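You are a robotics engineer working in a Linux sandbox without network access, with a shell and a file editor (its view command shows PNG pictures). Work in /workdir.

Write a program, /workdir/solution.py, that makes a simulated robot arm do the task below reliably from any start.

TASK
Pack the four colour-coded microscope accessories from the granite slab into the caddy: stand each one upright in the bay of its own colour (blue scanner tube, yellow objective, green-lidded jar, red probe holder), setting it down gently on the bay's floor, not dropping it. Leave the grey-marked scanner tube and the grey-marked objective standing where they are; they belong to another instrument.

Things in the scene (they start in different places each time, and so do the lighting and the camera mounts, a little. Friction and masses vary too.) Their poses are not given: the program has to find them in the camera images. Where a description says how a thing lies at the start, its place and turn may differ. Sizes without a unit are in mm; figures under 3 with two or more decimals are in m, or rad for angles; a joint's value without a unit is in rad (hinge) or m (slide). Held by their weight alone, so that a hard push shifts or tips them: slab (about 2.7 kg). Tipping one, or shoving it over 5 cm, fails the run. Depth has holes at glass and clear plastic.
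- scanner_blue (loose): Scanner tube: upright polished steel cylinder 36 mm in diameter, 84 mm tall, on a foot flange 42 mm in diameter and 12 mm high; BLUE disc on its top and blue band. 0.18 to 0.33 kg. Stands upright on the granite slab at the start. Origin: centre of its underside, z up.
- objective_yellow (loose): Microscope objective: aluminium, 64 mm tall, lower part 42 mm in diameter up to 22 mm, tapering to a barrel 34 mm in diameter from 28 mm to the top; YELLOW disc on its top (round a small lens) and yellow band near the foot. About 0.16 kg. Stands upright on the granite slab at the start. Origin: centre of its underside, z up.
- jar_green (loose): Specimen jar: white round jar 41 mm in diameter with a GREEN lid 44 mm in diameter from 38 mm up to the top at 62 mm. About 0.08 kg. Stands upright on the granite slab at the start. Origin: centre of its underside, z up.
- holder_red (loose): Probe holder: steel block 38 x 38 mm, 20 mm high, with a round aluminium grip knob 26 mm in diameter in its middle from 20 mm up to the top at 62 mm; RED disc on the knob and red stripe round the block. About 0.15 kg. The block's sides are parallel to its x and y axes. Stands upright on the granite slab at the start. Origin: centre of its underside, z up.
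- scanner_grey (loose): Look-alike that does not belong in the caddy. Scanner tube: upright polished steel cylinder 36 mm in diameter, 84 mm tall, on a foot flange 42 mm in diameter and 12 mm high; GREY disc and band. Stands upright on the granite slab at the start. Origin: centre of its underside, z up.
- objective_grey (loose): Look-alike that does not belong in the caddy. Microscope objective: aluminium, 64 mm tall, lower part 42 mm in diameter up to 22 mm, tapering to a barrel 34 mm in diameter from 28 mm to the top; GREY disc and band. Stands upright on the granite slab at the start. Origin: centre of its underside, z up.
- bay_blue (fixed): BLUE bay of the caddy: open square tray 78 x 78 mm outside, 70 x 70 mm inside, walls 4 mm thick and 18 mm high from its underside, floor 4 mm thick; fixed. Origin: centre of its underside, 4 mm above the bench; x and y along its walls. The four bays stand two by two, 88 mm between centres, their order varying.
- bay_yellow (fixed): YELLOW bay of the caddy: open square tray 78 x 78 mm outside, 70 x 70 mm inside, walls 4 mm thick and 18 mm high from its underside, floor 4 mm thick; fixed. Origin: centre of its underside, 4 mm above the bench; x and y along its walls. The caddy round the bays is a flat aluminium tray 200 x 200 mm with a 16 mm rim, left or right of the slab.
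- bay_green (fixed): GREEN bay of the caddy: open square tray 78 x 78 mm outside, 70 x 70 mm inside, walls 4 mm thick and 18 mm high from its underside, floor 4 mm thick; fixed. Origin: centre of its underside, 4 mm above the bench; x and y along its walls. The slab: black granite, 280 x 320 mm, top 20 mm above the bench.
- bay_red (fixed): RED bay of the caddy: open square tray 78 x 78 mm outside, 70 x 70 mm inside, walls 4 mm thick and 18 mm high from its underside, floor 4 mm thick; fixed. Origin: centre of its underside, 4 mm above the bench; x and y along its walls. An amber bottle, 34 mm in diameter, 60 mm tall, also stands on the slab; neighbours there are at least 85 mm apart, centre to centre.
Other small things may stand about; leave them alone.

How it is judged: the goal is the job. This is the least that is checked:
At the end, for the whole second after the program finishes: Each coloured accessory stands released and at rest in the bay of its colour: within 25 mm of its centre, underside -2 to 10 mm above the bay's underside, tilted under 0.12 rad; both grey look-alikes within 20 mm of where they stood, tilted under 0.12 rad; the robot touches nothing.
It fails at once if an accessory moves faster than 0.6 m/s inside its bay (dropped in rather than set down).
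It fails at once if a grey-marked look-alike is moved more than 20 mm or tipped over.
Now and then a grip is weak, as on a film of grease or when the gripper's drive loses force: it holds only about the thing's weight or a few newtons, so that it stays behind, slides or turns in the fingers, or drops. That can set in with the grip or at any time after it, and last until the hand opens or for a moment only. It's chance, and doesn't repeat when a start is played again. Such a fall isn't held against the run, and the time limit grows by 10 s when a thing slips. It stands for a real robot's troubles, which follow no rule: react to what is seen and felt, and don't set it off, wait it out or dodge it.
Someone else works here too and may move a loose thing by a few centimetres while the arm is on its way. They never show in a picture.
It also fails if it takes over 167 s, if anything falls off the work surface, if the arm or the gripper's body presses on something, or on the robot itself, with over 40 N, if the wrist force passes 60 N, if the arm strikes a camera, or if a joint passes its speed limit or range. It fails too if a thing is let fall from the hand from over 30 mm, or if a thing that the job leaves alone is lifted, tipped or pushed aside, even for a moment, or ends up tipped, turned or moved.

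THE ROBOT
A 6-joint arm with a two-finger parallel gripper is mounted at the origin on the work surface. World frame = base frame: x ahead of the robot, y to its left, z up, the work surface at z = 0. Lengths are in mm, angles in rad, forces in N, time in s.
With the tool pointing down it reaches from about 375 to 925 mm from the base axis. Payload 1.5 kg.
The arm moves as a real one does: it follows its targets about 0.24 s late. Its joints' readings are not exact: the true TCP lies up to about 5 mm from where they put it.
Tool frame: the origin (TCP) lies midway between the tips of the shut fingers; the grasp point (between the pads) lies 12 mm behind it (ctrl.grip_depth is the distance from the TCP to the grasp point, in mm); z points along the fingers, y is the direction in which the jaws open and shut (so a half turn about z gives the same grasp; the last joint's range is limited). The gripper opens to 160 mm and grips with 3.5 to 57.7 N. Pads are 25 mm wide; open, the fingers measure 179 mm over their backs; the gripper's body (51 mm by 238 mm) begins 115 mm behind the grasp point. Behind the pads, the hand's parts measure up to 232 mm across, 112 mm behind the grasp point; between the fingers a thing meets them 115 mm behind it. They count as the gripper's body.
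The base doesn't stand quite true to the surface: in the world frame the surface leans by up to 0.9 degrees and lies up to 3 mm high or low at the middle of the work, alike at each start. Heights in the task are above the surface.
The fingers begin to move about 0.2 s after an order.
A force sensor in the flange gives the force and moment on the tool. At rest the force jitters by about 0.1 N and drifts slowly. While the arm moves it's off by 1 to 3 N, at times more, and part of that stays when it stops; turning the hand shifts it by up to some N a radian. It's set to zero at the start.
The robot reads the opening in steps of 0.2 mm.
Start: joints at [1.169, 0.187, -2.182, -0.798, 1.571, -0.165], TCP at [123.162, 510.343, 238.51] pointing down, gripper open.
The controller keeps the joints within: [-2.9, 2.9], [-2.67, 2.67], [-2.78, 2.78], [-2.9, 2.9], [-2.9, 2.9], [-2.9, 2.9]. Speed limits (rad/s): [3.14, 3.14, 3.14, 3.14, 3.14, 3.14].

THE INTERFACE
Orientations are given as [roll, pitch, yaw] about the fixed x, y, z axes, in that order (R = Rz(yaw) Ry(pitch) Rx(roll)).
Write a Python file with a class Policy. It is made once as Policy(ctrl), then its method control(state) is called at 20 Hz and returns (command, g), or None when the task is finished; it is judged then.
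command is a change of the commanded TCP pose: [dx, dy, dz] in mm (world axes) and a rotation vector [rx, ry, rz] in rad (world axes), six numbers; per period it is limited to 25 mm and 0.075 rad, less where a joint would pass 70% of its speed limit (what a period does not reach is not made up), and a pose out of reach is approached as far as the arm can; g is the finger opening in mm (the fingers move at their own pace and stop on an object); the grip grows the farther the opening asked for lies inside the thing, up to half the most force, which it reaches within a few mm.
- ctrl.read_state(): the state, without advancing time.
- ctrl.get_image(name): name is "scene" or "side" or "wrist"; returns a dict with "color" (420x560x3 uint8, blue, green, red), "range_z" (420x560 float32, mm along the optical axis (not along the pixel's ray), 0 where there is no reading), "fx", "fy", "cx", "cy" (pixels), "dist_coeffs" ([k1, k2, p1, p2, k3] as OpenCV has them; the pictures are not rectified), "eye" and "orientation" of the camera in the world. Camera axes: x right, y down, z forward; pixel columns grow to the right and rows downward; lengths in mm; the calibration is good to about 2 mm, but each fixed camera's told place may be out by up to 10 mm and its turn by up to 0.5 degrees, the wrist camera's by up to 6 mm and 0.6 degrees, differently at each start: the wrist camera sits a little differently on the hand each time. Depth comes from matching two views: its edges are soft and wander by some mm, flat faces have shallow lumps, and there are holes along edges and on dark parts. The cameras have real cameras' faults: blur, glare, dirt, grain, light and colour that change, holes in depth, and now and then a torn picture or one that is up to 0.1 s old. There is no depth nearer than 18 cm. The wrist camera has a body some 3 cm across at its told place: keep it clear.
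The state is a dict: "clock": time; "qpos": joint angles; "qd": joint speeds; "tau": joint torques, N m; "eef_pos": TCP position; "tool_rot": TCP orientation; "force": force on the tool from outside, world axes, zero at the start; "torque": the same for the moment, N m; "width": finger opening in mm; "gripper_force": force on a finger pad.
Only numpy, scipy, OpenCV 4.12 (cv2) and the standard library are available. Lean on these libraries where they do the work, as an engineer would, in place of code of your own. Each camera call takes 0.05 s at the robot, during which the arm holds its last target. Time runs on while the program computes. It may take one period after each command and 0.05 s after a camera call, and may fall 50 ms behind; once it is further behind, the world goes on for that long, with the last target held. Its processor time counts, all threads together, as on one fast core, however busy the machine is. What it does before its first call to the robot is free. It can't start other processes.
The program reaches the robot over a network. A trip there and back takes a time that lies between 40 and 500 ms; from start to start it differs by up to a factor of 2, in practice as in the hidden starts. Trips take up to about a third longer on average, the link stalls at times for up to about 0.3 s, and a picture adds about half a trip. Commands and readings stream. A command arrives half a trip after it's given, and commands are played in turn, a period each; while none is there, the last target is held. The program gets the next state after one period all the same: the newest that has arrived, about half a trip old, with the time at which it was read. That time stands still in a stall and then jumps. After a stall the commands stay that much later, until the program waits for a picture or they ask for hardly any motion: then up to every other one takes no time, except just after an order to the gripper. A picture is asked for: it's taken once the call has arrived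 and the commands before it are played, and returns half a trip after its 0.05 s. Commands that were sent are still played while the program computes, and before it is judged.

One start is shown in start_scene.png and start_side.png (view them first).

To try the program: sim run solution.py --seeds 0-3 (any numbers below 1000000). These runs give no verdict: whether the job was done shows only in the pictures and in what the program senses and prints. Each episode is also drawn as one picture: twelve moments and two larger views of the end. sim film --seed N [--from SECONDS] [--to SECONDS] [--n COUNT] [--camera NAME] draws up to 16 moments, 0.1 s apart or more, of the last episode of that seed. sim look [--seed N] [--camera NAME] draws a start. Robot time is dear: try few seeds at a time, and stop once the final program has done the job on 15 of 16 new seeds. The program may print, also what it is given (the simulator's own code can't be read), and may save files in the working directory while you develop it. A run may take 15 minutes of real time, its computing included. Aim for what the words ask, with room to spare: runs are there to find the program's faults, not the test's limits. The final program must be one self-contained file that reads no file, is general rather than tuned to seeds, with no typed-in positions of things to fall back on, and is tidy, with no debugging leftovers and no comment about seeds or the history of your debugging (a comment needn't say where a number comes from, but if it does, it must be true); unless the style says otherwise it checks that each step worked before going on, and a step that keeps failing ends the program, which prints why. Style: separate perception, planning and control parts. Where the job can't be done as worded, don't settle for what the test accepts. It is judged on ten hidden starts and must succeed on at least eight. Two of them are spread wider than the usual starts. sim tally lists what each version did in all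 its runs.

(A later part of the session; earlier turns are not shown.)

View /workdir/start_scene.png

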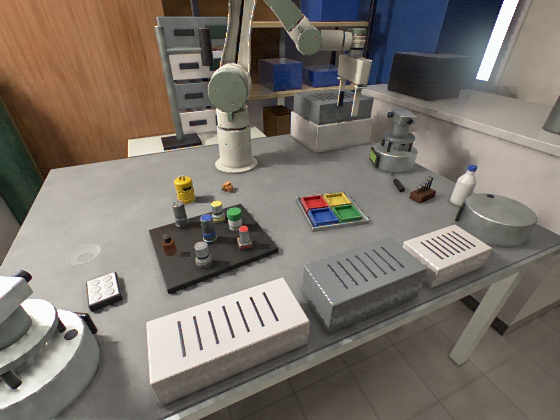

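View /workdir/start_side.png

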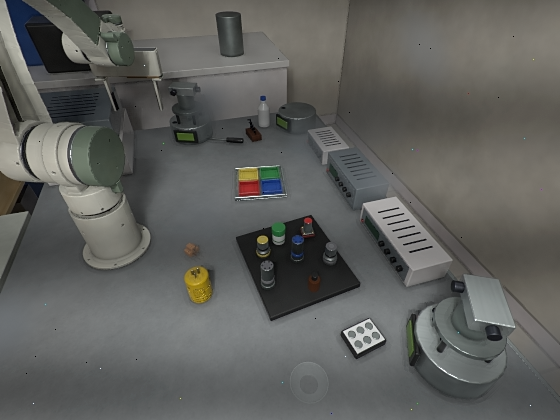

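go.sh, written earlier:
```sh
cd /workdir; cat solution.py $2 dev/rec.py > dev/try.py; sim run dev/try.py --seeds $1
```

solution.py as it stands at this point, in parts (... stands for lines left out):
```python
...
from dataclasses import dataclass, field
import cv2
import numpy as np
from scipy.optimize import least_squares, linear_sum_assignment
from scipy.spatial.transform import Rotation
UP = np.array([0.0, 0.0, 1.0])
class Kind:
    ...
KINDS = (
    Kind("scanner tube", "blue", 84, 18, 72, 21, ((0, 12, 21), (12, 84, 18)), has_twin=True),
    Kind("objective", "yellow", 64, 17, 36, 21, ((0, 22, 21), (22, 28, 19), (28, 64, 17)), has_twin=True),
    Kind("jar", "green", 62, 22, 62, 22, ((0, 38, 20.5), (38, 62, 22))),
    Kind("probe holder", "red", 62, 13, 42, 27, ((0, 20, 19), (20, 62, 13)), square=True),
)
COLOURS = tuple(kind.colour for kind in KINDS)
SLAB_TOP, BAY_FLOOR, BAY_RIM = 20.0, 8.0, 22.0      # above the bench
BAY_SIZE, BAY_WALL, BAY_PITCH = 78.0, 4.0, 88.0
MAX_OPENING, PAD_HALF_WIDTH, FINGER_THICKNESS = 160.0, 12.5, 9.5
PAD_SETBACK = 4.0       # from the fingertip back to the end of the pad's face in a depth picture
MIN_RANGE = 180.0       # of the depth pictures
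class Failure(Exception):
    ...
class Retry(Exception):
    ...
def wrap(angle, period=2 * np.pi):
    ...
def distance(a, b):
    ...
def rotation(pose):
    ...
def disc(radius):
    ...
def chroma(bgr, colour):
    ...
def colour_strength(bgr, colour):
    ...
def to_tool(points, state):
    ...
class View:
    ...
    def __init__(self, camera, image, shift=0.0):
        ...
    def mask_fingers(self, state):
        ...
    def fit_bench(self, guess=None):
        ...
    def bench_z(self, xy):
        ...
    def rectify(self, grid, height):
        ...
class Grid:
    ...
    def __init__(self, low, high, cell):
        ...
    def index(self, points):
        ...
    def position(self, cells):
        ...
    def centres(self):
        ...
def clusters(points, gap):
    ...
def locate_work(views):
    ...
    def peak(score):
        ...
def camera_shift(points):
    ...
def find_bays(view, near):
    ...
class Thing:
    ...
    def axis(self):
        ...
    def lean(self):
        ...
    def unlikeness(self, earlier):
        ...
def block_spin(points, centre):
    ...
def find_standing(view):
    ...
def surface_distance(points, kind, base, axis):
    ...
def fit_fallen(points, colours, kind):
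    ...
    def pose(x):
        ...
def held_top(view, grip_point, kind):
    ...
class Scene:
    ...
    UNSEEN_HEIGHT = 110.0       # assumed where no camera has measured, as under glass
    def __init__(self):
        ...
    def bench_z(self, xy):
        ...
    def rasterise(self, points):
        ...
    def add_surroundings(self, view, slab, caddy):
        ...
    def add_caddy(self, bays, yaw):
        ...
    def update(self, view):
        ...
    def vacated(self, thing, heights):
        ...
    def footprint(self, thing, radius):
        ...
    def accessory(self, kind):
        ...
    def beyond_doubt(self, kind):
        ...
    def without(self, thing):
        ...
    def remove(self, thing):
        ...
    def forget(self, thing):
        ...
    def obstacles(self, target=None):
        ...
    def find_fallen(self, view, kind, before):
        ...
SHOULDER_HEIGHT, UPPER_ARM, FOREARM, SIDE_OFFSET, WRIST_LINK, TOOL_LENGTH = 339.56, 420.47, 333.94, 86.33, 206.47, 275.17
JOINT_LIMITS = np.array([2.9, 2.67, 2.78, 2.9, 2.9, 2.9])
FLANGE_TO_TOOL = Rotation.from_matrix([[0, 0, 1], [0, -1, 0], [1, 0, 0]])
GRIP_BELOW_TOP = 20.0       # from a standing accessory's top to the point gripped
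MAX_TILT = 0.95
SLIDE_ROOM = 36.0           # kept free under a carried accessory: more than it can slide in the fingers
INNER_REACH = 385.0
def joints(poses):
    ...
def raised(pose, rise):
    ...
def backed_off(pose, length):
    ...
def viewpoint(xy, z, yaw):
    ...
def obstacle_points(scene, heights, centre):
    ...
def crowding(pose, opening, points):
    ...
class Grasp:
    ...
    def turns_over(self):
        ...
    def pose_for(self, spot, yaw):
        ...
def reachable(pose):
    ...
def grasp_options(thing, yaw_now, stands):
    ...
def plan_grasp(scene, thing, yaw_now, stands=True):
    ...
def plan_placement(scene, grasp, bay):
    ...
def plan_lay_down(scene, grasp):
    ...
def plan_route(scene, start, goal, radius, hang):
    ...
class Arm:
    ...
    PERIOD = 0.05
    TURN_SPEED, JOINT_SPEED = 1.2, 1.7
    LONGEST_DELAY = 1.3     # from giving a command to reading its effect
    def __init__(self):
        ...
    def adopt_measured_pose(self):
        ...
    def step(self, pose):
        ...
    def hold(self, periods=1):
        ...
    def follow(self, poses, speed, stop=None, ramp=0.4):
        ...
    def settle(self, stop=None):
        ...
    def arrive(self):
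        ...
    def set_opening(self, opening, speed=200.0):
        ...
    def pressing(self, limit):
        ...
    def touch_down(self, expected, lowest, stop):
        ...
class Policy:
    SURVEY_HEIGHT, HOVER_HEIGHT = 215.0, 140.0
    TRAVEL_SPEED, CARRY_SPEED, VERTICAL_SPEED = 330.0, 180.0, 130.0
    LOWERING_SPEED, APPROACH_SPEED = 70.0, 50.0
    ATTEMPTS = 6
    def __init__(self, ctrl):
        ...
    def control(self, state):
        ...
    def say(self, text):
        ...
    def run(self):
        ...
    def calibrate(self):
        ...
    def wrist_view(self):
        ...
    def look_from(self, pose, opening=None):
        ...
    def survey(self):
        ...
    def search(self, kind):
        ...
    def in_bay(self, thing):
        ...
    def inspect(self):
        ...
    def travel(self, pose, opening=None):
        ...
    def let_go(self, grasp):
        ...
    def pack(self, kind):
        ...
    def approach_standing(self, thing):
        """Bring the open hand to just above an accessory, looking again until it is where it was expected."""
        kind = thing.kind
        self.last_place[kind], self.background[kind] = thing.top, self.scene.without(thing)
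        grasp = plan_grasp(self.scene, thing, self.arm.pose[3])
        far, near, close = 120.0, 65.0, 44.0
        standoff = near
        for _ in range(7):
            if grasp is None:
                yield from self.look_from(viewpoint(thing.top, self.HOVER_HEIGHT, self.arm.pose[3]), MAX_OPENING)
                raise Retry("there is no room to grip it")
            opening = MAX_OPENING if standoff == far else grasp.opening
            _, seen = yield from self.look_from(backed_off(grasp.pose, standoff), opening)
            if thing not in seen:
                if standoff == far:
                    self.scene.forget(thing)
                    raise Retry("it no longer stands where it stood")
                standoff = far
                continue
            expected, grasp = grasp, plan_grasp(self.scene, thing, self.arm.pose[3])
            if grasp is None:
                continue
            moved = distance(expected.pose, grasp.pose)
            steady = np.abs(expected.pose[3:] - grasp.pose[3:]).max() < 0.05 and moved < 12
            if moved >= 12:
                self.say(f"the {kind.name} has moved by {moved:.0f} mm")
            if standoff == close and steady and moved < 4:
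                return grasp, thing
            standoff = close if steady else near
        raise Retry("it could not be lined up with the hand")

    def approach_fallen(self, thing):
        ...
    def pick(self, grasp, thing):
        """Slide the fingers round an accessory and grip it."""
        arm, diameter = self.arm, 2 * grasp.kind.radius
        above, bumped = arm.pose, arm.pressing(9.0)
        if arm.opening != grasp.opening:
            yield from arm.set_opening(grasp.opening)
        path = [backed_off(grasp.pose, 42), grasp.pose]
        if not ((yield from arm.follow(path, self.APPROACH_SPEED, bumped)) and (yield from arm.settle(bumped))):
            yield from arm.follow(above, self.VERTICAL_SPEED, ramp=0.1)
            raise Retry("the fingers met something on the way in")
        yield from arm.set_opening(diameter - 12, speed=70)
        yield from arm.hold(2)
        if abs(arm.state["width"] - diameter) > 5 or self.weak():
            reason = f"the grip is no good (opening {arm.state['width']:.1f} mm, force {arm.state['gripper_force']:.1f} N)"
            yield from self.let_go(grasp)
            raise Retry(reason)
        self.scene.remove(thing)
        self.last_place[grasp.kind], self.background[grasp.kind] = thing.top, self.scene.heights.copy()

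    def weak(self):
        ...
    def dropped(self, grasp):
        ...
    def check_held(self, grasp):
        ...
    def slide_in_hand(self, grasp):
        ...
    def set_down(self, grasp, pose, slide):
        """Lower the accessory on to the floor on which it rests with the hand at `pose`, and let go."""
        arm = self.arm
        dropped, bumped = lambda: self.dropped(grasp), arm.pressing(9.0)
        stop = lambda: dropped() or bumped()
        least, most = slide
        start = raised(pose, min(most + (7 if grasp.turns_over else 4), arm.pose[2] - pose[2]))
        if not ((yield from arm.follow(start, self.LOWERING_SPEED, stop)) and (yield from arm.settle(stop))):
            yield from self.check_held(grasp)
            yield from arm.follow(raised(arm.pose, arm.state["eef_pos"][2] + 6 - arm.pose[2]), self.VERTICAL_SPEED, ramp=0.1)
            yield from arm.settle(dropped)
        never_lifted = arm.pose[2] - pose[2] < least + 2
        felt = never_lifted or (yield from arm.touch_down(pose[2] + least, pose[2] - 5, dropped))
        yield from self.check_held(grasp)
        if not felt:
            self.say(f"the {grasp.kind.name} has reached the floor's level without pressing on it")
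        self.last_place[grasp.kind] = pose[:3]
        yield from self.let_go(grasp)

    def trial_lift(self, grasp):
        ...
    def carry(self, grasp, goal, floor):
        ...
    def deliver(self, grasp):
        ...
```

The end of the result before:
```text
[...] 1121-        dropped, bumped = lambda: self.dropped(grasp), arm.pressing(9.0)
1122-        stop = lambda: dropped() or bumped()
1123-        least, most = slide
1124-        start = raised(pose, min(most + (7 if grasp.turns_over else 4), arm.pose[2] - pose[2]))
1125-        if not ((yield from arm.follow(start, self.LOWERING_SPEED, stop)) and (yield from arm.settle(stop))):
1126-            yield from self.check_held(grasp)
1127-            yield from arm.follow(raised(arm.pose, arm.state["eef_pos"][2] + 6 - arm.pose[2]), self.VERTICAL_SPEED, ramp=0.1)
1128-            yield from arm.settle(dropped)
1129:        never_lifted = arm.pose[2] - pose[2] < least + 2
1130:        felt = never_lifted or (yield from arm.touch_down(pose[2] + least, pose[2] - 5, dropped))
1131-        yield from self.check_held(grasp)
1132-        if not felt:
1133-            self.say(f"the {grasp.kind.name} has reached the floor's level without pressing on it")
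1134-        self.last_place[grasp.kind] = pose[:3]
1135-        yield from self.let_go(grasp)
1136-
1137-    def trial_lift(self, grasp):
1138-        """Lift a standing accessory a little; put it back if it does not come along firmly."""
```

```bash
cd /workdir; sed -i 's/never_lifted/on_floor/' solution.py; grep -c "^def \|^class " solution.py; grep "^def \|^class \|    def " solution.py | sort | uniq -d; sim run solution.py --seeds 100-105
```

```text
38
    def __init__(self):
    def bench_z(self, xy):
seed 100: ran (110.84 s, 0.1 s of it while the program computed)
  peaks (forces smoothed over 0.04 s; joint_speed as a share of its limit): {'wrist_N': 12.98, 'joint_speed': 0.43}
  printed:
    [ 33.2 s] the green jar stands in its bay
    [ 53.9 s] the yellow objective stands in its bay
    [ 64.7 s] scanner tube: the grip was weak as it was lifted (it slid 1 mm)
    [ 86.5 s] the blue scanner tube stands in its bay
    [106.5 s] the red probe holder stands in its bay
    [109.0 s] all four accessories stand in their bays
seed 101: ran (91.82 s, 0.17 s of it while the program computed)
  peaks (forces smoothed over 0.04 s; joint_speed as a share of its limit): {'wrist_N': 11.49, 'joint_speed': 0.37}
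  printed:
    [ 32.5 s] the yellow objective stands in its bay
    [ 51.5 s] the blue scanner tube stands in its bay
    [ 70.5 s] the red probe holder stands in its bay
    [ 87.9 s] the green jar stands in its bay
    [ 90.1 s] all four accessories stand in their bays
seed 102: ran (93.08 s, 0.11 s of it while the program computed)
  peaks (forces smoothed over 0.04 s; joint_speed as a share of its limit): {'wrist_N': 10.99, 'joint_speed': 0.37}
  printed:
    [ 31.7 s] the red probe holder stands in its bay
    [ 52.0 s] the blue scanner tube stands in its bay
    [ 69.2 s] the green jar stands in its bay
    [ 89.1 s] the yellow objective stands in its bay
    [ 91.4 s] all four accessories stand in their bays
seed 103: ran (91.05 s, 0.17 s of it while the program computed)
  peaks (forces smoothed over 0.04 s; joint_speed as a share of its limit): {'wrist_N': 12.13, 'joint_speed': 0.26}
  printed:
    [ 28.7 s] the green jar stands in its bay
    [ 50.0 s] the red probe holder stands in its bay
    [ 69.2 s] the yellow objective stands in its bay
    [ 87.3 s] the blue scanner tube stands in its bay
    [ 89.3 s] all four accessories stand in their bays
seed 104: ran (94.47 s, 0.08 s of it while the program computed)
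  peaks (forces smoothed over 0.04 s; joint_speed as a share of its limit): {'wrist_N': 11.74, 'joint_speed': 0.42}
  printed:
    [ 31.3 s] the green jar stands in its bay
    [ 52.0 s] the yellow objective stands in its bay
    [ 70.9 s] the red probe holder stands in its bay
    [ 90.5 s] the blue scanner tube stands in its bay
    [ 92.7 s] all four accessories stand in their bays
seed 105: ran (99.9 s, 0.09 s of it while the program computed)
  peaks (forces smoothed over 0.04 s; joint_speed as a share of its limit): {'wrist_N': 13.95, 'joint_speed': 0.43}
  printed:
    [ 32.8 s] the green jar stands in its bay
    [ 52.9 s] the blue scanner tube stands in its bay
    [ 74.3 s] the yellow objective stands in its bay
    [ 95.6 s] the red probe holder stands in its bay
    [ 98.0 s] all four accessories stand in their bays
seed 100 drawn, picture: /workdir/pics/film_41_100.png
seed 101 drawn, picture: /workdir/pics/film_41_101.png
seed 102 drawn, picture: /workdir/pics/film_41_102.png
seed 103 drawn, picture: /workdir/pics/film_41_103.png
seed 104 drawn, picture: /workdir/pics/film_41_104.png
seed 105 drawn, picture: /workdir/pics/film_41_105.png
6 run
```

View /workdir/pics/film_41_100.png

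```bash
cd /workdir; sed -n '/^class Scene/,/^# ====.*planning/p;/^class Policy/,/def pack/p' solution.py
```

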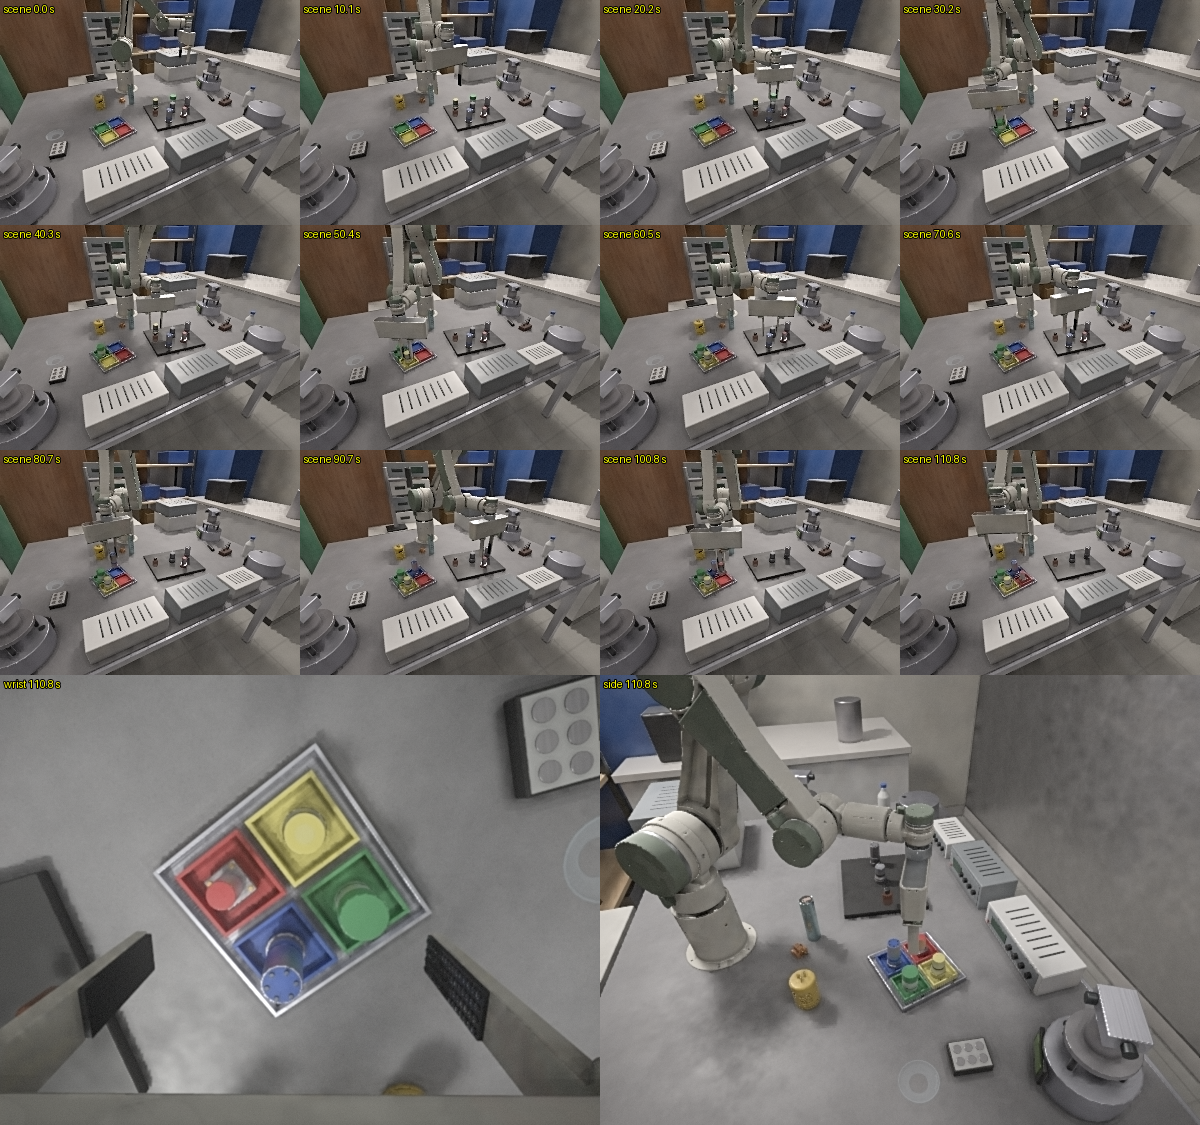

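```text
class Scene:
    """What is known of the work: a height map, the things in it and the bays."""
    UNSEEN_HEIGHT = 110.0       # assumed where no camera has measured, as under glass

    def __init__(self):
        self.grid = Grid((-100, -850), (950, 850), 4.0)
        self.xy = self.grid.centres()
        self.heights = np.full(self.grid.shape, -np.inf, np.float32)
        self.walls = self.heights.copy()
        self.things = []
        self.bench = self.bays = self.caddy_yaw = None

    def bench_z(self, xy):
        return float(self.bench @ (xy[0], xy[1], 1))

    def rasterise(self, points):
        heights = np.full(self.grid.shape, -np.inf, np.float32)
        np.maximum.at(heights, self.grid.index(points), points[:, 2])
        return heights

    def add_surroundings(self, view, slab, caddy):
        """Enter what a fixed camera sees round the work, below the level at which the arm starts."""
        points = np.dstack([view.points[..., :2], view.height])[view.solid]
        points = points[(points[:, 2] > -30) & (points[:, 2] < 200) & (distance(points, (0, 0)) > 150)]
        points = points[(distance(points, slab) > 215) & (distance(points, caddy) > 150)]
        self.heights = np.maximum(self.heights, self.rasterise(points))

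    def add_caddy(self, bays, yaw):
        """Enter the bays with their walls, which are too thin to show their full height in a depth picture."""
        self.bays, self.caddy_yaw = bays, yaw
        axes = np.array([[np.cos(yaw), -np.sin(yaw)], [np.sin(yaw), np.cos(yaw)]])
        for bay in bays.values():
            out = np.abs((self.xy - bay[:2]) @ axes).max(-1)
            self.walls[np.abs(out - (BAY_SIZE - BAY_WALL) / 2) < BAY_WALL * 0.75] = bay[2] + BAY_RIM - BAY_FLOOR

    def update(self, view):
        """Enter a wrist view; returns the things that showed in it."""
        self.bench = view.bench
        fresh = self.rasterise(view.points[view.solid & (view.height > -15)])
        seen = np.isfinite(fresh)
        self.heights[seen] = fresh[seen]
        found = find_standing(view)
        cost = np.array([[min(new.unlikeness(old), 65) for old in self.things] for new in found])
        cost = cost.reshape(len(found), len(self.things))
        pairs = {i: self.things[j] for i, j in zip(*linear_sum_assignment(np.sqrt(cost))) if cost[i, j] < 65}
        for i, new in enumerate(found):
            old = pairs.get(i)
            if old is None:
                self.things.append(new)
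            elif new.kind is not None or old.kind is None:
                old.strength = max(old.strength * (old.kind is new.kind), new.strength)
                old.kind, old.base, old.top = new.kind, new.base, new.top
                old.spin = old.spin if new.spin is None else new.spin
                found[i] = old
        self.things = [thing for thing in self.things if thing in found or not self.vacated(thing, fresh)]
        return found

    def vacated(self, thing, heights):
        """Whether a view's height map shows bare floor where a thing was."""
        cells = heights[self.footprint(thing, 10)]
        return np.mean(np.isfinite(cells) & (cells < thing.top[2] - 30)) > 0.6

    def footprint(self, thing, radius):
        mask = np.zeros(self.grid.shape, np.uint8)
        base, top = (tuple(int(k) for k in self.grid.index(end))[::-1] for end in (thing.base, thing.top))
        cv2.line(mask, base, top, 1)
        return cv2.dilate(mask, disc(radius / self.grid.cell)) > 0

    def accessory(self, kind):
        """The thing of this shape that clearly bears its colour, or None."""
        ranked = sorted((t for t in self.things if t.kind is kind and not t.foreign), key=lambda t: -t.strength)
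        if ranked and ranked[0].strength > max([30] + [1.5 * t.strength for t in ranked[1:]]):
            return ranked[0]
        return None

    def beyond_doubt(self, kind):
        """Whether the accessory is found and cannot be its look-alike."""
        thing = self.accessory(kind)
        if thing is None or not kind.has_twin:
            return thing is not None
        return thing.strength > 70 or sum(other.kind is kind for other in self.things) > 1

    def without(self, thing):
        """The height map as it would be with a thing taken away."""
        heights = self.heights.copy()
        floor = min(thing.base[2], thing.top[2]) - thing.kind.radius * np.sin(thing.lean)
        heights[self.footprint(thing, thing.kind.foot + 7)] = floor
        return heights

    def remove(self, thing):
        self.heights = self.without(thing)
        self.forget(thing)

    def forget(self, thing):
        self.things = [other for other in self.things if other is not thing]

    def obstacles(self, target=None):
        """Height map of everything but the target, with hidden parts filled in."""
        heights = np.maximum(self.heights if target is None else self.without(target), self.walls)
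        unseen = np.isinf(heights)
        heights[unseen] = 0
        heights[cv2.morphologyEx(np.uint8(unseen), cv2.MORPH_OPEN, disc(3)) > 0] = self.UNSEEN_HEIGHT
        for thing in self.things:
            if thing is not target:
                mask = self.footprint(thing, thing.kind.foot if thing.kind else 20)
                heights[mask] = np.maximum(heights[mask], thing.top[2])
        return heights

    def find_fallen(self, view, kind, before):
        """The accessory among what has appeared since the height map was `before`, or None."""
        floor = cv2.dilate(np.where(np.isinf(before), np.float32(SLAB_TOP), before), None)
        points, colours = view.points[view.solid], view.colour[view.solid]
        new = (points[:, 2] > floor[self.grid.index(points)] + 6) & (view.height[view.solid] > 8)
        self.things = [thing for thing in self.things if thing.foreign or thing.kind is not None]
        for thing in self.things:
            new &= distance(points, thing.top) > (thing.kind.foot if thing.kind else 20) + 3
        points, colours = points[new], colours[new]
        fits = []
        for members in clusters(points, gap=8):
            sides = cv2.minAreaRect(points[members, :2].copy())[1]
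            if len(members) > 300 and min(sides) > 20 and 40 < max(sides) < kind.height + 30:
                fits.append(fit_fallen(points[members], colours[members], kind))
        fits = [fit for fit in fits if fit[1] < 1.6 and fit[0].strength > 15]
        return min(fits, key=lambda fit: fit[1])[0] if fits else None


# ================================================================ planning
class Policy:
    SURVEY_HEIGHT, HOVER_HEIGHT = 215.0, 140.0
    TRAVEL_SPEED, CARRY_SPEED, VERTICAL_SPEED = 330.0, 180.0, 130.0
    LOWERING_SPEED, APPROACH_SPEED = 70.0, 50.0
    ATTEMPTS = 6

    def __init__(self, ctrl):
        self.ctrl = ctrl
        self.arm, self.scene = Arm(), Scene()
        self.shift = None           # correction of the wrist camera's place, tool frame
        self.slab = self.caddy = None
        self.last_place = {}        # kind -> where it was last known to be
        self.background = {}        # kind -> the height map without it, to find it again by
        self.job = self.run()

    def control(self, state):
        self.arm.state = state
        try:
            return next(self.job), self.arm.opening
        except StopIteration:
            return None

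    def say(self, text):
        print(f"[{self.arm.state['clock']:5.1f} s] {text}")

    def run(self):
        self.arm.adopt_measured_pose()
        try:
            yield from self.survey()
            order = sorted(KINDS, key=lambda kind: -distance(self.scene.bays[kind.colour], self.slab))
            for _ in range(3):
                for kind in order:
                    yield from self.pack(kind)
                order = yield from self.inspect()
                if not order:
                    self.say("all four accessories stand in their bays")
                    return
            raise Failure("the caddy does not pass its final check")
        except Failure as failure:
            self.say(f"giving up: {failure}")

    # ---- looking

    def calibrate(self):
        """Find where the wrist camera sits from its view of the open fingers; two pictures must agree."""
        shifts = []
        for _ in range(8):
            view = View("wrist", self.ctrl.get_image("wrist"))
            shift = camera_shift(to_tool(view.points[view.valid], self.arm.state))
            if shift is not None:
                for earlier in shifts:
                    if np.abs(shift - earlier).max() < 1.2:
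                        self.shift = (shift + earlier) / 2
                        return
                shifts.append(shift)
            yield from self.arm.hold()
        raise Failure("the wrist camera does not show the fingers where they should be")

    def wrist_view(self):
        """A wrist picture of the resting arm's surroundings, the fingers masked out."""
        for _ in range(4):
            state = self.arm.state
            view = View("wrist", self.ctrl.get_image("wrist"), Rotation.from_euler("xyz", state["tool_rot"]).apply(self.shift))
            view.mask_fingers(state)
            if view.fit_bench(self.scene.bench):
                return view
            yield from self.arm.hold(2)
        raise Failure("the wrist camera gives no usable picture")

    def look_from(self, pose, opening=None):
        """Go to a pose, take a picture and enter it; returns it and the things in it."""
        yield from self.travel(pose, opening)
        view = yield from self.wrist_view()
        return view, self.scene.update(view)

    def survey(self):
        """Find the bays and the four accessories."""
        views = [View(name, self.ctrl.get_image(name)) for name in ("scene", "side")]
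        views = [view for view in views if view.fit_bench()]
        if not views:
            raise Failure("the fixed cameras do not show the bench")
        self.slab, self.caddy = locate_work(views)
        for view in views:
            self.scene.add_surroundings(view, self.slab, self.caddy)

        yaw = np.arctan2(self.caddy[1], self.caddy[0])
        yield from self.travel(viewpoint(self.caddy, 170, yaw))
        yield from self.calibrate()
        for height, turn in ((170, 0), (170, 0.8), (210, -0.8), (140, 0)):
            view, _ = yield from self.look_from(viewpoint(self.caddy, height, yaw + turn))
            caddy = find_bays(view, self.caddy)
            if caddy is not None:
                break
        else:
            raise Failure("the caddy's four bays were not found")
        self.scene.add_caddy(*caddy)
        self.caddy = np.mean(list(self.scene.bays.values()), axis=0)[:2]

        yaw = np.arctan2(self.slab[1], self.slab[0])
        yield from self.look_from(viewpoint(0.6 * self.slab + 0.4 * self.caddy, self.SURVEY_HEIGHT, yaw))
        for turn in (0, 1.1, -1.1, 2.2):
            yield from self.look_from(viewpoint(self.slab, self.SURVEY_HEIGHT, yaw + turn))
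            missing = [kind.name for kind in KINDS if not self.scene.beyond_doubt(kind)]
            if not missing:
                wanted = [self.scene.accessory(kind) for kind in KINDS]
                for thing in self.scene.things:
                    thing.foreign = thing not in wanted
                return
        raise Failure(f"not found on the slab: {', '.join(missing)}")

    def search(self, kind):
        """Find an accessory that is not where it was thought to be, standing or not."""
        place = self.last_place[kind]
        for centre in (place, place, self.caddy, self.slab, 1.35 * place[:2], 0.7 * place[:2]):
            yaw = np.arctan2(centre[1], centre[0])
            yaw += 1.2 if abs(self.arm.pose[3] - yaw) < 0.3 else 0
            view, _ = yield from self.look_from(viewpoint(centre, self.SURVEY_HEIGHT, yaw), MAX_OPENING)
            thing = self.scene.accessory(kind) or self.scene.find_fallen(view, kind, self.background[kind])
            if thing is not None:
                return thing
        raise Failure(f"the {kind.name} cannot be found again")

    def in_bay(self, thing):
        bay = self.scene.bays[thing.kind.colour]
        return thing.lean < 0.1 and distance(thing.base, bay) < 17 and abs(thing.base[2] - bay[2]) < 5

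    def inspect(self):
        """Look over the caddy; returns the kinds that are not seen standing in their bays."""
        wrong = list(KINDS)
        yaw = np.arctan2(self.caddy[1], self.caddy[0])
        for turn in (np.clip(self.arm.pose[3] - yaw, -1.5, 1.5), 0.8, -0.8):
            _, seen = yield from self.look_from(viewpoint(self.caddy, 170, yaw + turn), MAX_OPENING)
            packed = [thing.kind for thing in seen if thing.kind is not None and self.in_bay(thing)]
            wrong = [kind for kind in wrong if kind not in packed]
            if not wrong:
                break
        return wrong

    # ---- moving

    def travel(self, pose, opening=None):
        """Take the empty hand to a pose, over everything on the way."""
        arm = self.arm
        if distance(arm.pose, pose) > 12 or np.abs(arm.pose[3:] - pose[3:]).max() > 0.05:
            span = max(arm.opening, opening or 0) / 2 + FINGER_THICKNESS
            route = plan_route(self.scene, arm.pose, pose, radius=span + 20, hang=28)
            yield from arm.follow(route[0], self.VERTICAL_SPEED, ramp=0.25)
            arm.opening = opening or arm.opening
            yield from arm.follow(route[1:], self.TRAVEL_SPEED)
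        arm.opening = opening or arm.opening
        yield from arm.follow(pose, self.VERTICAL_SPEED, ramp=0.25)
        yield from arm.arrive()

    def let_go(self, grasp):
        """Open the fingers and draw them back off the accessory."""
        yield from self.arm.set_opening(2 * grasp.kind.radius + 20, speed=80)
        if self.arm.state["width"] < 2 * grasp.kind.radius + 8:
            raise Failure("the gripper does not open")
        yield from self.arm.follow(backed_off(self.arm.pose, 60), self.VERTICAL_SPEED)

    # ---- handling one accessory

    def pack(self, kind):
```

```bash
cd /workdir; python3 - <<'E'
s=open('solution.py').read()
def rep(a,b):
    global s
    assert s.count(a)==1,a
    s=s.replace(a,b)
rep('''                    thing.foreign = thing not in wanted
''','''                    thing.foreign = thing not in wanted
                for thing in wanted:
                    self.remember(thing)
''')
rep('''        self.last_place[kind], self.background[kind] = thing.top, self.scene.without(thing)
''','''        self.remember(thing)
''')
rep('''        self.scene.remove(thing)
        self.last_place[grasp.kind], self.background[grasp.kind] = thing.top, self.scene.heights.copy()
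''','''        self.remember(thing)
        self.scene.remove(thing)
''')
rep('''    def search(self, kind):''','''    def remember(self, thing):
        self.last_place[thing.kind], self.background[thing.kind] = thing.top, self.scene.without(thing)

    def search(self, kind):''')
rep('''        raise Failure("the wrist camera does not show the fingers where they should be")
''','''        self.say("the fingers do not show clearly: using the wrist camera's told place")
''')
rep("self.shift = None           # correction","self.shift = np.zeros(3)    # correction")
rep("        yield from self.travel(viewpoint(self.caddy, 170, yaw))\n","        yield from self.travel(viewpoint(self.caddy, self.CADDY_HEIGHT, yaw))\n")
rep("for height, turn in ((170, 0), (170, 0.8), (210, -0.8), (140, 0)):","for rise, turn in ((0, 0), (0, 0.8), (40, -0.8), (-30, 0)):")
rep("viewpoint(self.caddy, height, yaw + turn)","viewpoint(self.caddy, self.CADDY_HEIGHT + rise, yaw + turn)")
rep("viewpoint(self.caddy, 170, yaw + turn)","viewpoint(self.caddy, self.CADDY_HEIGHT, yaw + turn)")
rep("SURVEY_HEIGHT, HOVER_HEIGHT = 215.0, 140.0","SURVEY_HEIGHT, CADDY_HEIGHT, HOVER_HEIGHT = 215.0, 170.0, 140.0     # of the TCP for pictures")
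open('solution.py','w').write(s)
E
cat > dev/moved.py <<'E'

_Q=Policy
class Policy(_Q):
    """test harness: falsifies the believed place, as if someone had moved the thing"""
    n=0
    def pack(s,kind):
        t=s.scene.accessory(kind); s.n+=1
        if s.n==4: s.scene.forget(t); s.say('INJECT forgotten')
        elif s.n<4:
            a=s.arm.pose[3]+[0,np.pi/2,-np.pi/2,np.pi][s.n]; d=45*np.r_[np.cos(a),np.sin(a),0]
            s.scene.heights=s.scene.without(t); t.base=t.base+d; t.top=t.top+d; s.say('INJECT moved %s'%d.round())
        yield from _Q.pack(s,kind)
E
rm -f dev/rec_*; sh dev/go.sh 30-31 dev/moved.py
```

```text
seed 30: ran (111.66 s, 0.3 s of it while the program computed)
  peaks (forces smoothed over 0.04 s; joint_speed as a share of its limit): {'wrist_N': 13.16, 'joint_speed': 0.41}
  printed:
    [ 10.9 s] INJECT moved [-20.  40.   0.]
    [ 13.3 s] the scanner tube has moved by 45 mm
    [ 21.6 s] scanner tube: the grip was weak as it was lifted (it slid 1 mm)
    [ 43.6 s] the blue scanner tube stands in its bay
    [ 43.6 s] INJECT moved [ 22. -39.   0.]
    [ 48.5 s] objective: it no longer stands where it stood
    [ 66.8 s] the yellow objective stands in its bay
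    [ 66.8 s] INJECT moved [-39. -22.   0.]
    [ 69.6 s] the probe holder has moved by 46 mm
    [ 86.5 s] the red probe holder stands in its bay
    [ 86.5 s] INJECT forgotten
    [107.5 s] the green jar stands in its bay
    [109.8 s] all four accessories stand in their bays
    shift [ 2.66446347 -0.69049099 -2.31636073] slab [571. 285.] caddy [584.3419342  -69.81985664]
    rec 12183_-3454
seed 31: ran (102.58 s, 0.14 s of it while the program computed)
  peaks (forces smoothed over 0.04 s; joint_speed as a share of its limit): {'wrist_N': 15.1, 'joint_speed': 0.45}
  printed:
    [ 11.3 s] INJECT moved [21. 40.  0.]
    [ 13.9 s] the jar has moved by 44 mm
    [ 33.5 s] the green jar stands in its bay
    [ 33.5 s] INJECT moved [-43. -14.   0.]
    [ 38.5 s] scanner tube: it no longer stands where it stood
    [ 56.8 s] the blue scanner tube stands in its bay
    [ 56.8 s] INJECT moved [17. 42.  0.]
    [ 59.6 s] the probe holder has moved by 44 mm
    [ 76.9 s] the red probe holder stands in its bay
    [ 76.9 s] INJECT forgotten
    [ 98.5 s] the yellow objective stands in its bay
    [100.8 s] all four accessories stand in their bays
    shift [-2.95367166 -5.44247156 -0.62421854] slab [ 529. -273.] caddy [541.5217514  121.53927994]
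    rec 12239_-3478
seed 30 drawn, picture: /workdir/pics/film_43_30.png
seed 31 drawn, picture: /workdir/pics/film_43_31.png
2 run
```

```bash
cd /workdir; md5sum solution.py; sim run solution.py --seeds 200-207 | grep -v "stands in its bay"
```

```text
e62b75d0f97720cc91e26bff29b1e1cc  solution.py
seed 200: ran (96.77 s, 0.11 s of it while the program computed)
  peaks (forces smoothed over 0.04 s; joint_speed as a share of its limit): {'wrist_N': 10.36, 'joint_speed': 0.27}
  printed:
    [ 95.0 s] all four accessories stand in their bays
seed 201: ran (95.94 s, 0.23 s of it while the program computed)
  peaks (forces smoothed over 0.04 s; joint_speed as a share of its limit): {'wrist_N': 10.11, 'joint_speed': 0.32}
  printed:
    [ 94.3 s] all four accessories stand in their bays
seed 202: ran (96.1 s, 0.13 s of it while the program computed)
  peaks (forces smoothed over 0.04 s; joint_speed as a share of its limit): {'wrist_N': 8.5, 'joint_speed': 0.45}
  printed:
    [ 32.8 s] the jar has reached the floor's level without pressing on it
    [ 94.4 s] all four accessories stand in their bays
seed 203: ran (94.25 s, 0.15 s of it while the program computed)
  peaks (forces smoothed over 0.04 s; joint_speed as a share of its limit): {'wrist_N': 12.35, 'joint_speed': 0.37}
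  printed:
    [ 92.5 s] all four accessories stand in their bays
seed 204: ran (101.43 s, 0.13 s of it while the program computed)
  peaks (forces smoothed over 0.04 s; joint_speed as a share of its limit): {'wrist_N': 10.94, 'joint_speed': 0.27}
  printed:
    [ 99.6 s] all four accessories stand in their bays
seed 205: ran (96.52 s, 0.13 s of it while the program computed)
  peaks (forces smoothed over 0.04 s; joint_speed as a share of its limit): {'wrist_N': 14.72, 'joint_speed': 0.27}
  printed:
    [ 94.7 s] all four accessories stand in their bays
seed 206: ran (99.66 s, 0.09 s of it while the program computed)
  peaks (forces smoothed over 0.04 s; joint_speed as a share of its limit): {'wrist_N': 12.99, 'joint_speed': 0.3}
  printed:
    [ 97.8 s] all four accessories stand in their bays
seed 207: ran (94.71 s, 0.17 s of it while the program computed)
  peaks (forces smoothed over 0.04 s; joint_speed as a share of its limit): {'wrist_N': 10.71, 'joint_speed': 0.26}
  printed:
    [ 93.0 s] all four accessories stand in their bays
seed 200 drawn, picture: /workdir/pics/film_51_200.png
seed 201 drawn, picture: /workdir/pics/film_51_201.png
seed 202 drawn, picture: /workdir/pics/film_51_202.png
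seed 203 drawn, picture: /workdir/pics/film_51_203.png
seed 204 drawn, picture: /workdir/pics/film_51_204.png
seed 205 drawn, picture: /workdir/pics/film_51_205.png
seed 206 drawn, picture: /workdir/pics/film_51_206.png
seed 207 drawn, picture: /workdir/pics/film_51_207.png
8 run
```

```bash
cd /workdir; sim run solution.py --seeds 208-215 | grep -v "stands in its bay"; sim film --seed 202 --from 26 --to 35 --n 12 --camera wrist
```

```text
seed 208: ran (109.32 s, 0.17 s of it while the program computed)
  peaks (forces smoothed over 0.04 s; joint_speed as a share of its limit): {'wrist_N': 12.44, 'joint_speed': 0.38}
  printed:
    [ 42.5 s] objective: the grip was weak as it was lifted (it slid 0 mm)
    [107.5 s] all four accessories stand in their bays
seed 209: ran (87.25 s, 0.17 s of it while the program computed)
  peaks (forces smoothed over 0.04 s; joint_speed as a share of its limit): {'wrist_N': 10.15, 'joint_speed': 0.26}
  printed:
    [ 85.6 s] all four accessories stand in their bays
seed 210: ran (111.73 s, 0.17 s of it while the program computed)
  peaks (forces smoothed over 0.04 s; joint_speed as a share of its limit): {'wrist_N': 15.35, 'joint_speed': 0.37}
  printed:
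    [ 83.1 s] jar: the grip was weak as it was lifted (it slid 1 mm)
    [109.8 s] all four accessories stand in their bays
seed 211: ran (92.58 s, 0.11 s of it while the program computed)
  peaks (forces smoothed over 0.04 s; joint_speed as a share of its limit): {'wrist_N': 11.69, 'joint_speed': 0.32}
  printed:
    [ 90.8 s] all four accessories stand in their bays
seed 212: ran (102.79 s, 0.1 s of it while the program computed)
  peaks (forces smoothed over 0.04 s; joint_speed as a share of its limit): {'wrist_N': 13.99, 'joint_speed': 0.37}
  printed:
    [101.0 s] all four accessories stand in their bays
seed 213: ran (91.17 s, 0.09 s of it while the program computed)
  peaks (forces smoothed over 0.04 s; joint_speed as a share of its limit): {'wrist_N': 10.84, 'joint_speed': 0.4}
  printed:
    [ 89.5 s] all four accessories stand in their bays
seed 214: ran (90.1 s, 0.15 s of it while the program computed)
  peaks (forces smoothed over 0.04 s; joint_speed as a share of its limit): {'wrist_N': 12.47, 'joint_speed': 0.3}
  printed:
    [ 88.4 s] all four accessories stand in their bays
seed 215: ran (114.18 s, 0.08 s of it while the program computed)
  peaks (forces smoothed over 0.04 s; joint_speed as a share of its limit): {'wrist_N': 14.01, 'joint_speed': 0.37}
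  printed:
    [ 66.6 s] objective: the grip was weak as it was lifted (it slid 1 mm)
    [112.3 s] all four accessories stand in their bays
seed 208 drawn, picture: /workdir/pics/film_59_208.png
seed 209 drawn, picture: /workdir/pics/film_59_209.png
seed 210 drawn, picture: /workdir/pics/film_59_210.png
seed 211 drawn, picture: /workdir/pics/film_59_211.png
seed 212 drawn, picture: /workdir/pics/film_59_212.png
seed 213 drawn, picture: /workdir/pics/film_59_213.png
seed 214 drawn, picture: /workdir/pics/film_59_214.png
seed 215 drawn, picture: /workdir/pics/film_59_215.png
8 run
picture: /workdir/pics/part_0_202.png
```

```bash
cd /workdir; python3 - <<'E'
import cv2,glob,numpy as np
fs=sorted(glob.glob('pics/film_51_2*.png'))+sorted(glob.glob('pics/film_59_2*.png'))
for k in(0,1):
    T=[]
    for f in fs[8*k:8*k+8]:
        im=cv2.imread(f)
        t=np.hstack([cv2.resize(im[60:170,60:240],(300,250)),cv2.resize(im[510:620,960:1140],(300,250)),cv2.resize(im[675:,:600],(333,250))])
        cv2.putText(t,f[-7:-4],(5,25),0,.8,(255,0,255),2);T.append(t)
    cv2.imwrite('dev/e%d.png'%k,np.vstack([np.hstack(T[i:i+2]) for i in range(0,8,2)]))
E
md5sum solution.py; grep -n -i "dbg\|seed\|pickle\|open(" solution.py; sim tally | tail -30
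```

View /workdir/dev/e0.png

View /workdir/dev/e1.png

View /workdir/pics/part_0_202.png

```text
e62b75d0f97720cc91e26bff29b1e1cc  solution.py
version 1, dev/probe0.py: 1 runs, on seeds 0; peak wrist force 0 N, highest fall 0 mm, largest shift of a thing to be left alone 0 mm
version 2, dev/probe1.py: 1 runs, on seeds 0; peak wrist force 2 N, highest fall 0 mm, largest shift of a thing to be left alone 0 mm
version 3, dev/try.py: 2 runs, on seeds 0-1; peak wrist force 20 N, highest fall 0 mm, largest shift of a thing to be left alone 0 mm
version 4, dev/try.py: 4 runs, on seeds 2-5; peak wrist force 22 N, highest fall 0 mm, largest shift of a thing to be left alone 0 mm
version 5, dev/try.py: 3 runs, on seeds 4-6; peak wrist force 15 N, highest fall 79 mm, largest shift of a thing to be left alone 21 mm
version 6, dev/try2.py: 20 runs, on seeds 10-29; peak wrist force 0 N, highest fall 0 mm, largest shift of a thing to be left alone 0 mm
version 7, dev/try.py: 4 runs, on seeds 4,6-8; peak wrist force 15 N, highest fall 68 mm, largest shift of a thing to be left alone 0 mm
version 8, solution.py: 6 runs, on seeds 100-105; peak wrist force 14 N, highest fall 0 mm, largest shift of a thing to be left alone 0 mm
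version 9, dev/try.py: 2 runs, on seeds 30-31; peak wrist force 15 N, highest fall 0 mm, largest shift of a thing to be left alone 0 mm
version 10, solution.py as it stands: 16 runs, on seeds 200-215; peak wrist force 15 N, highest fall 0 mm, largest shift of a thing to be left alone 0 mm
```

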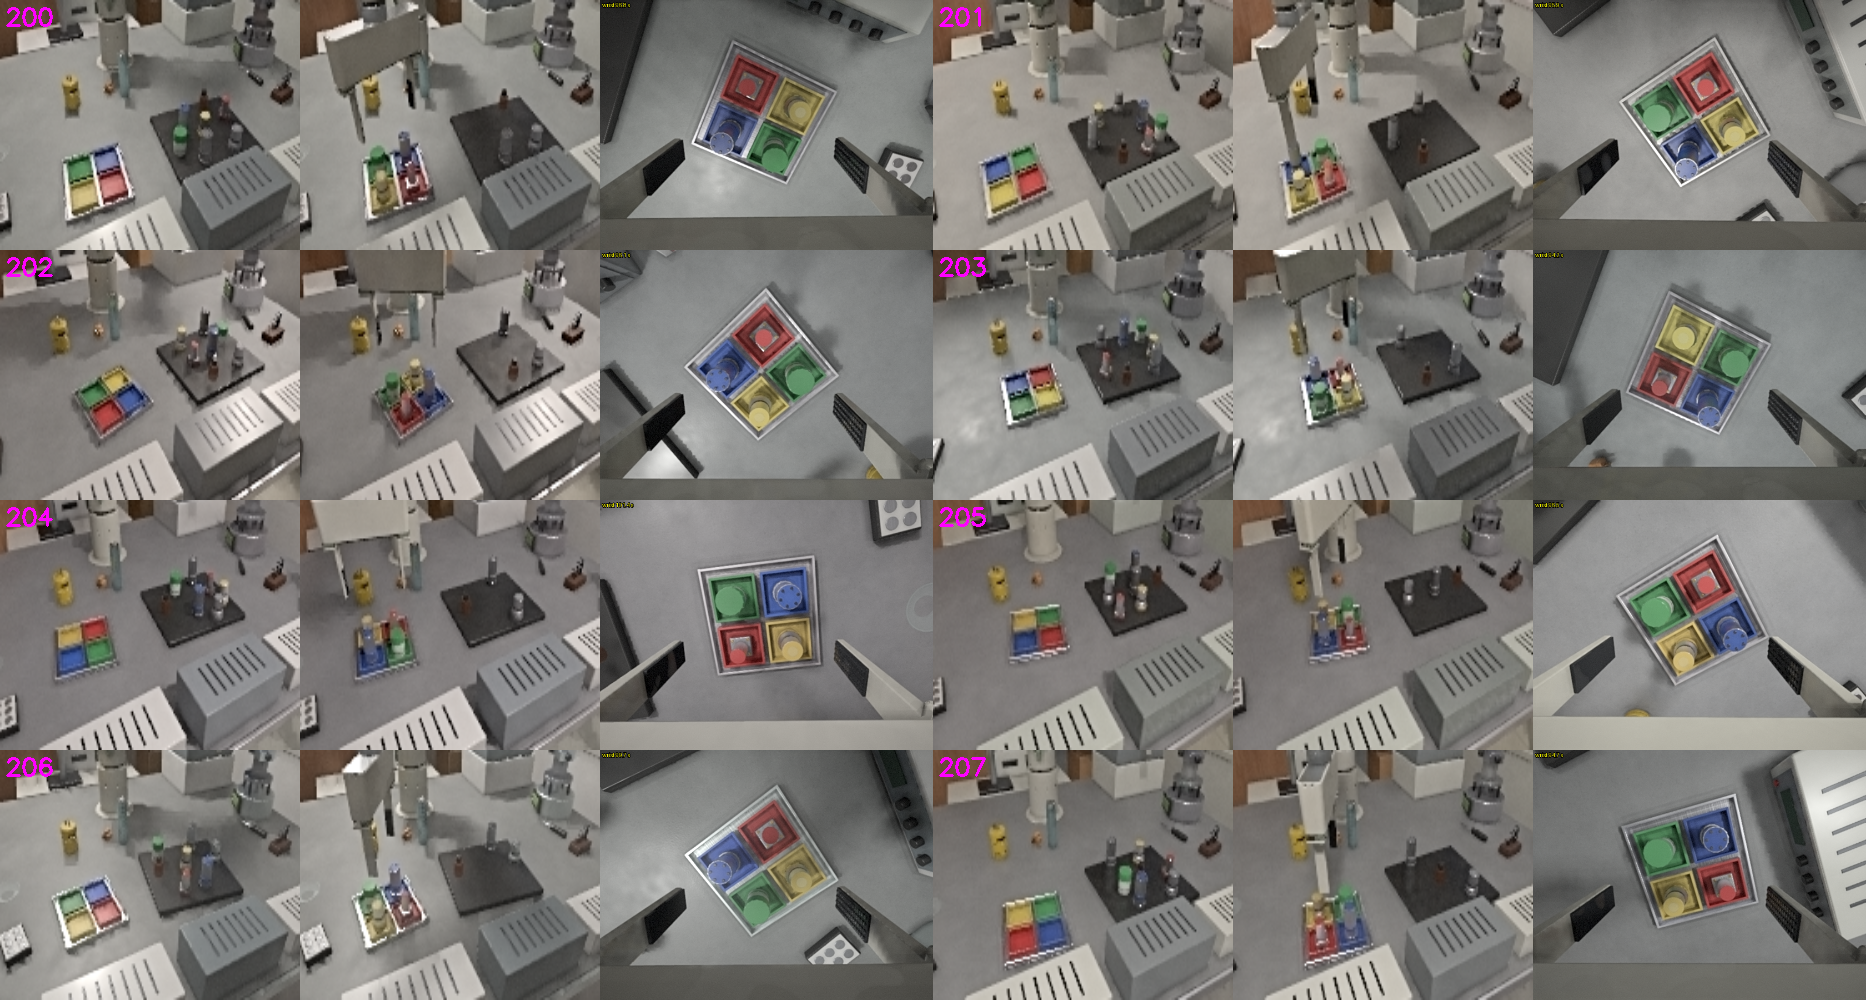

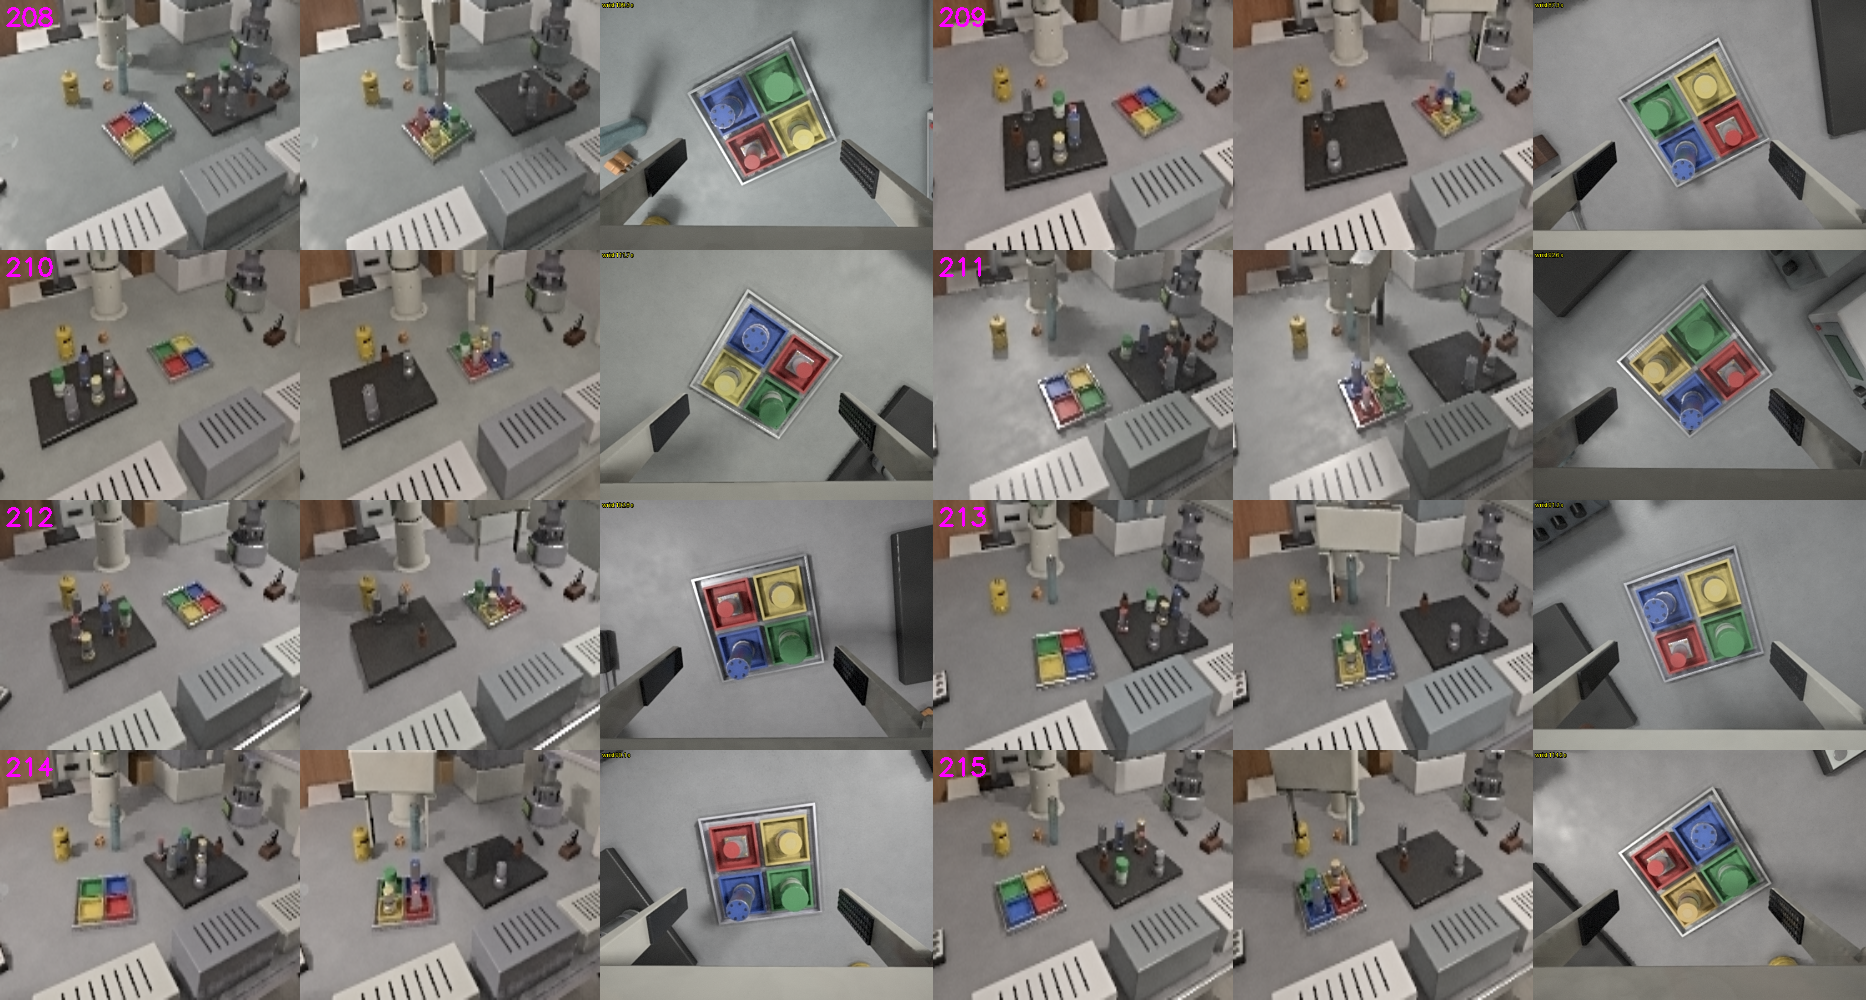

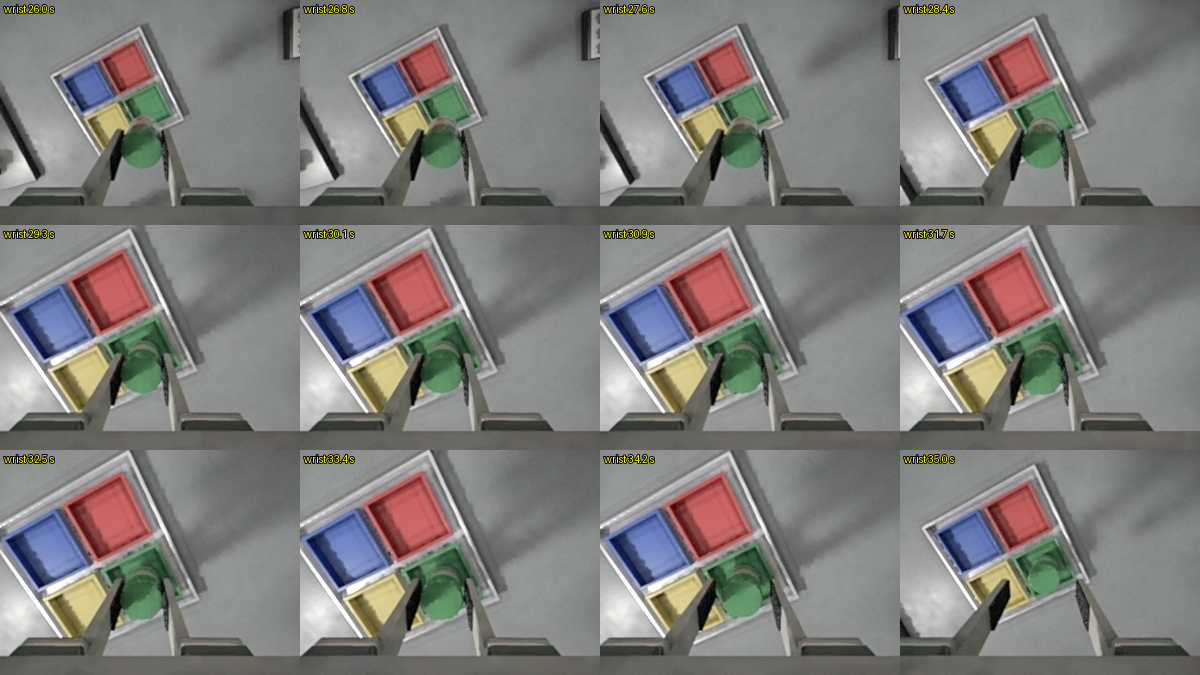

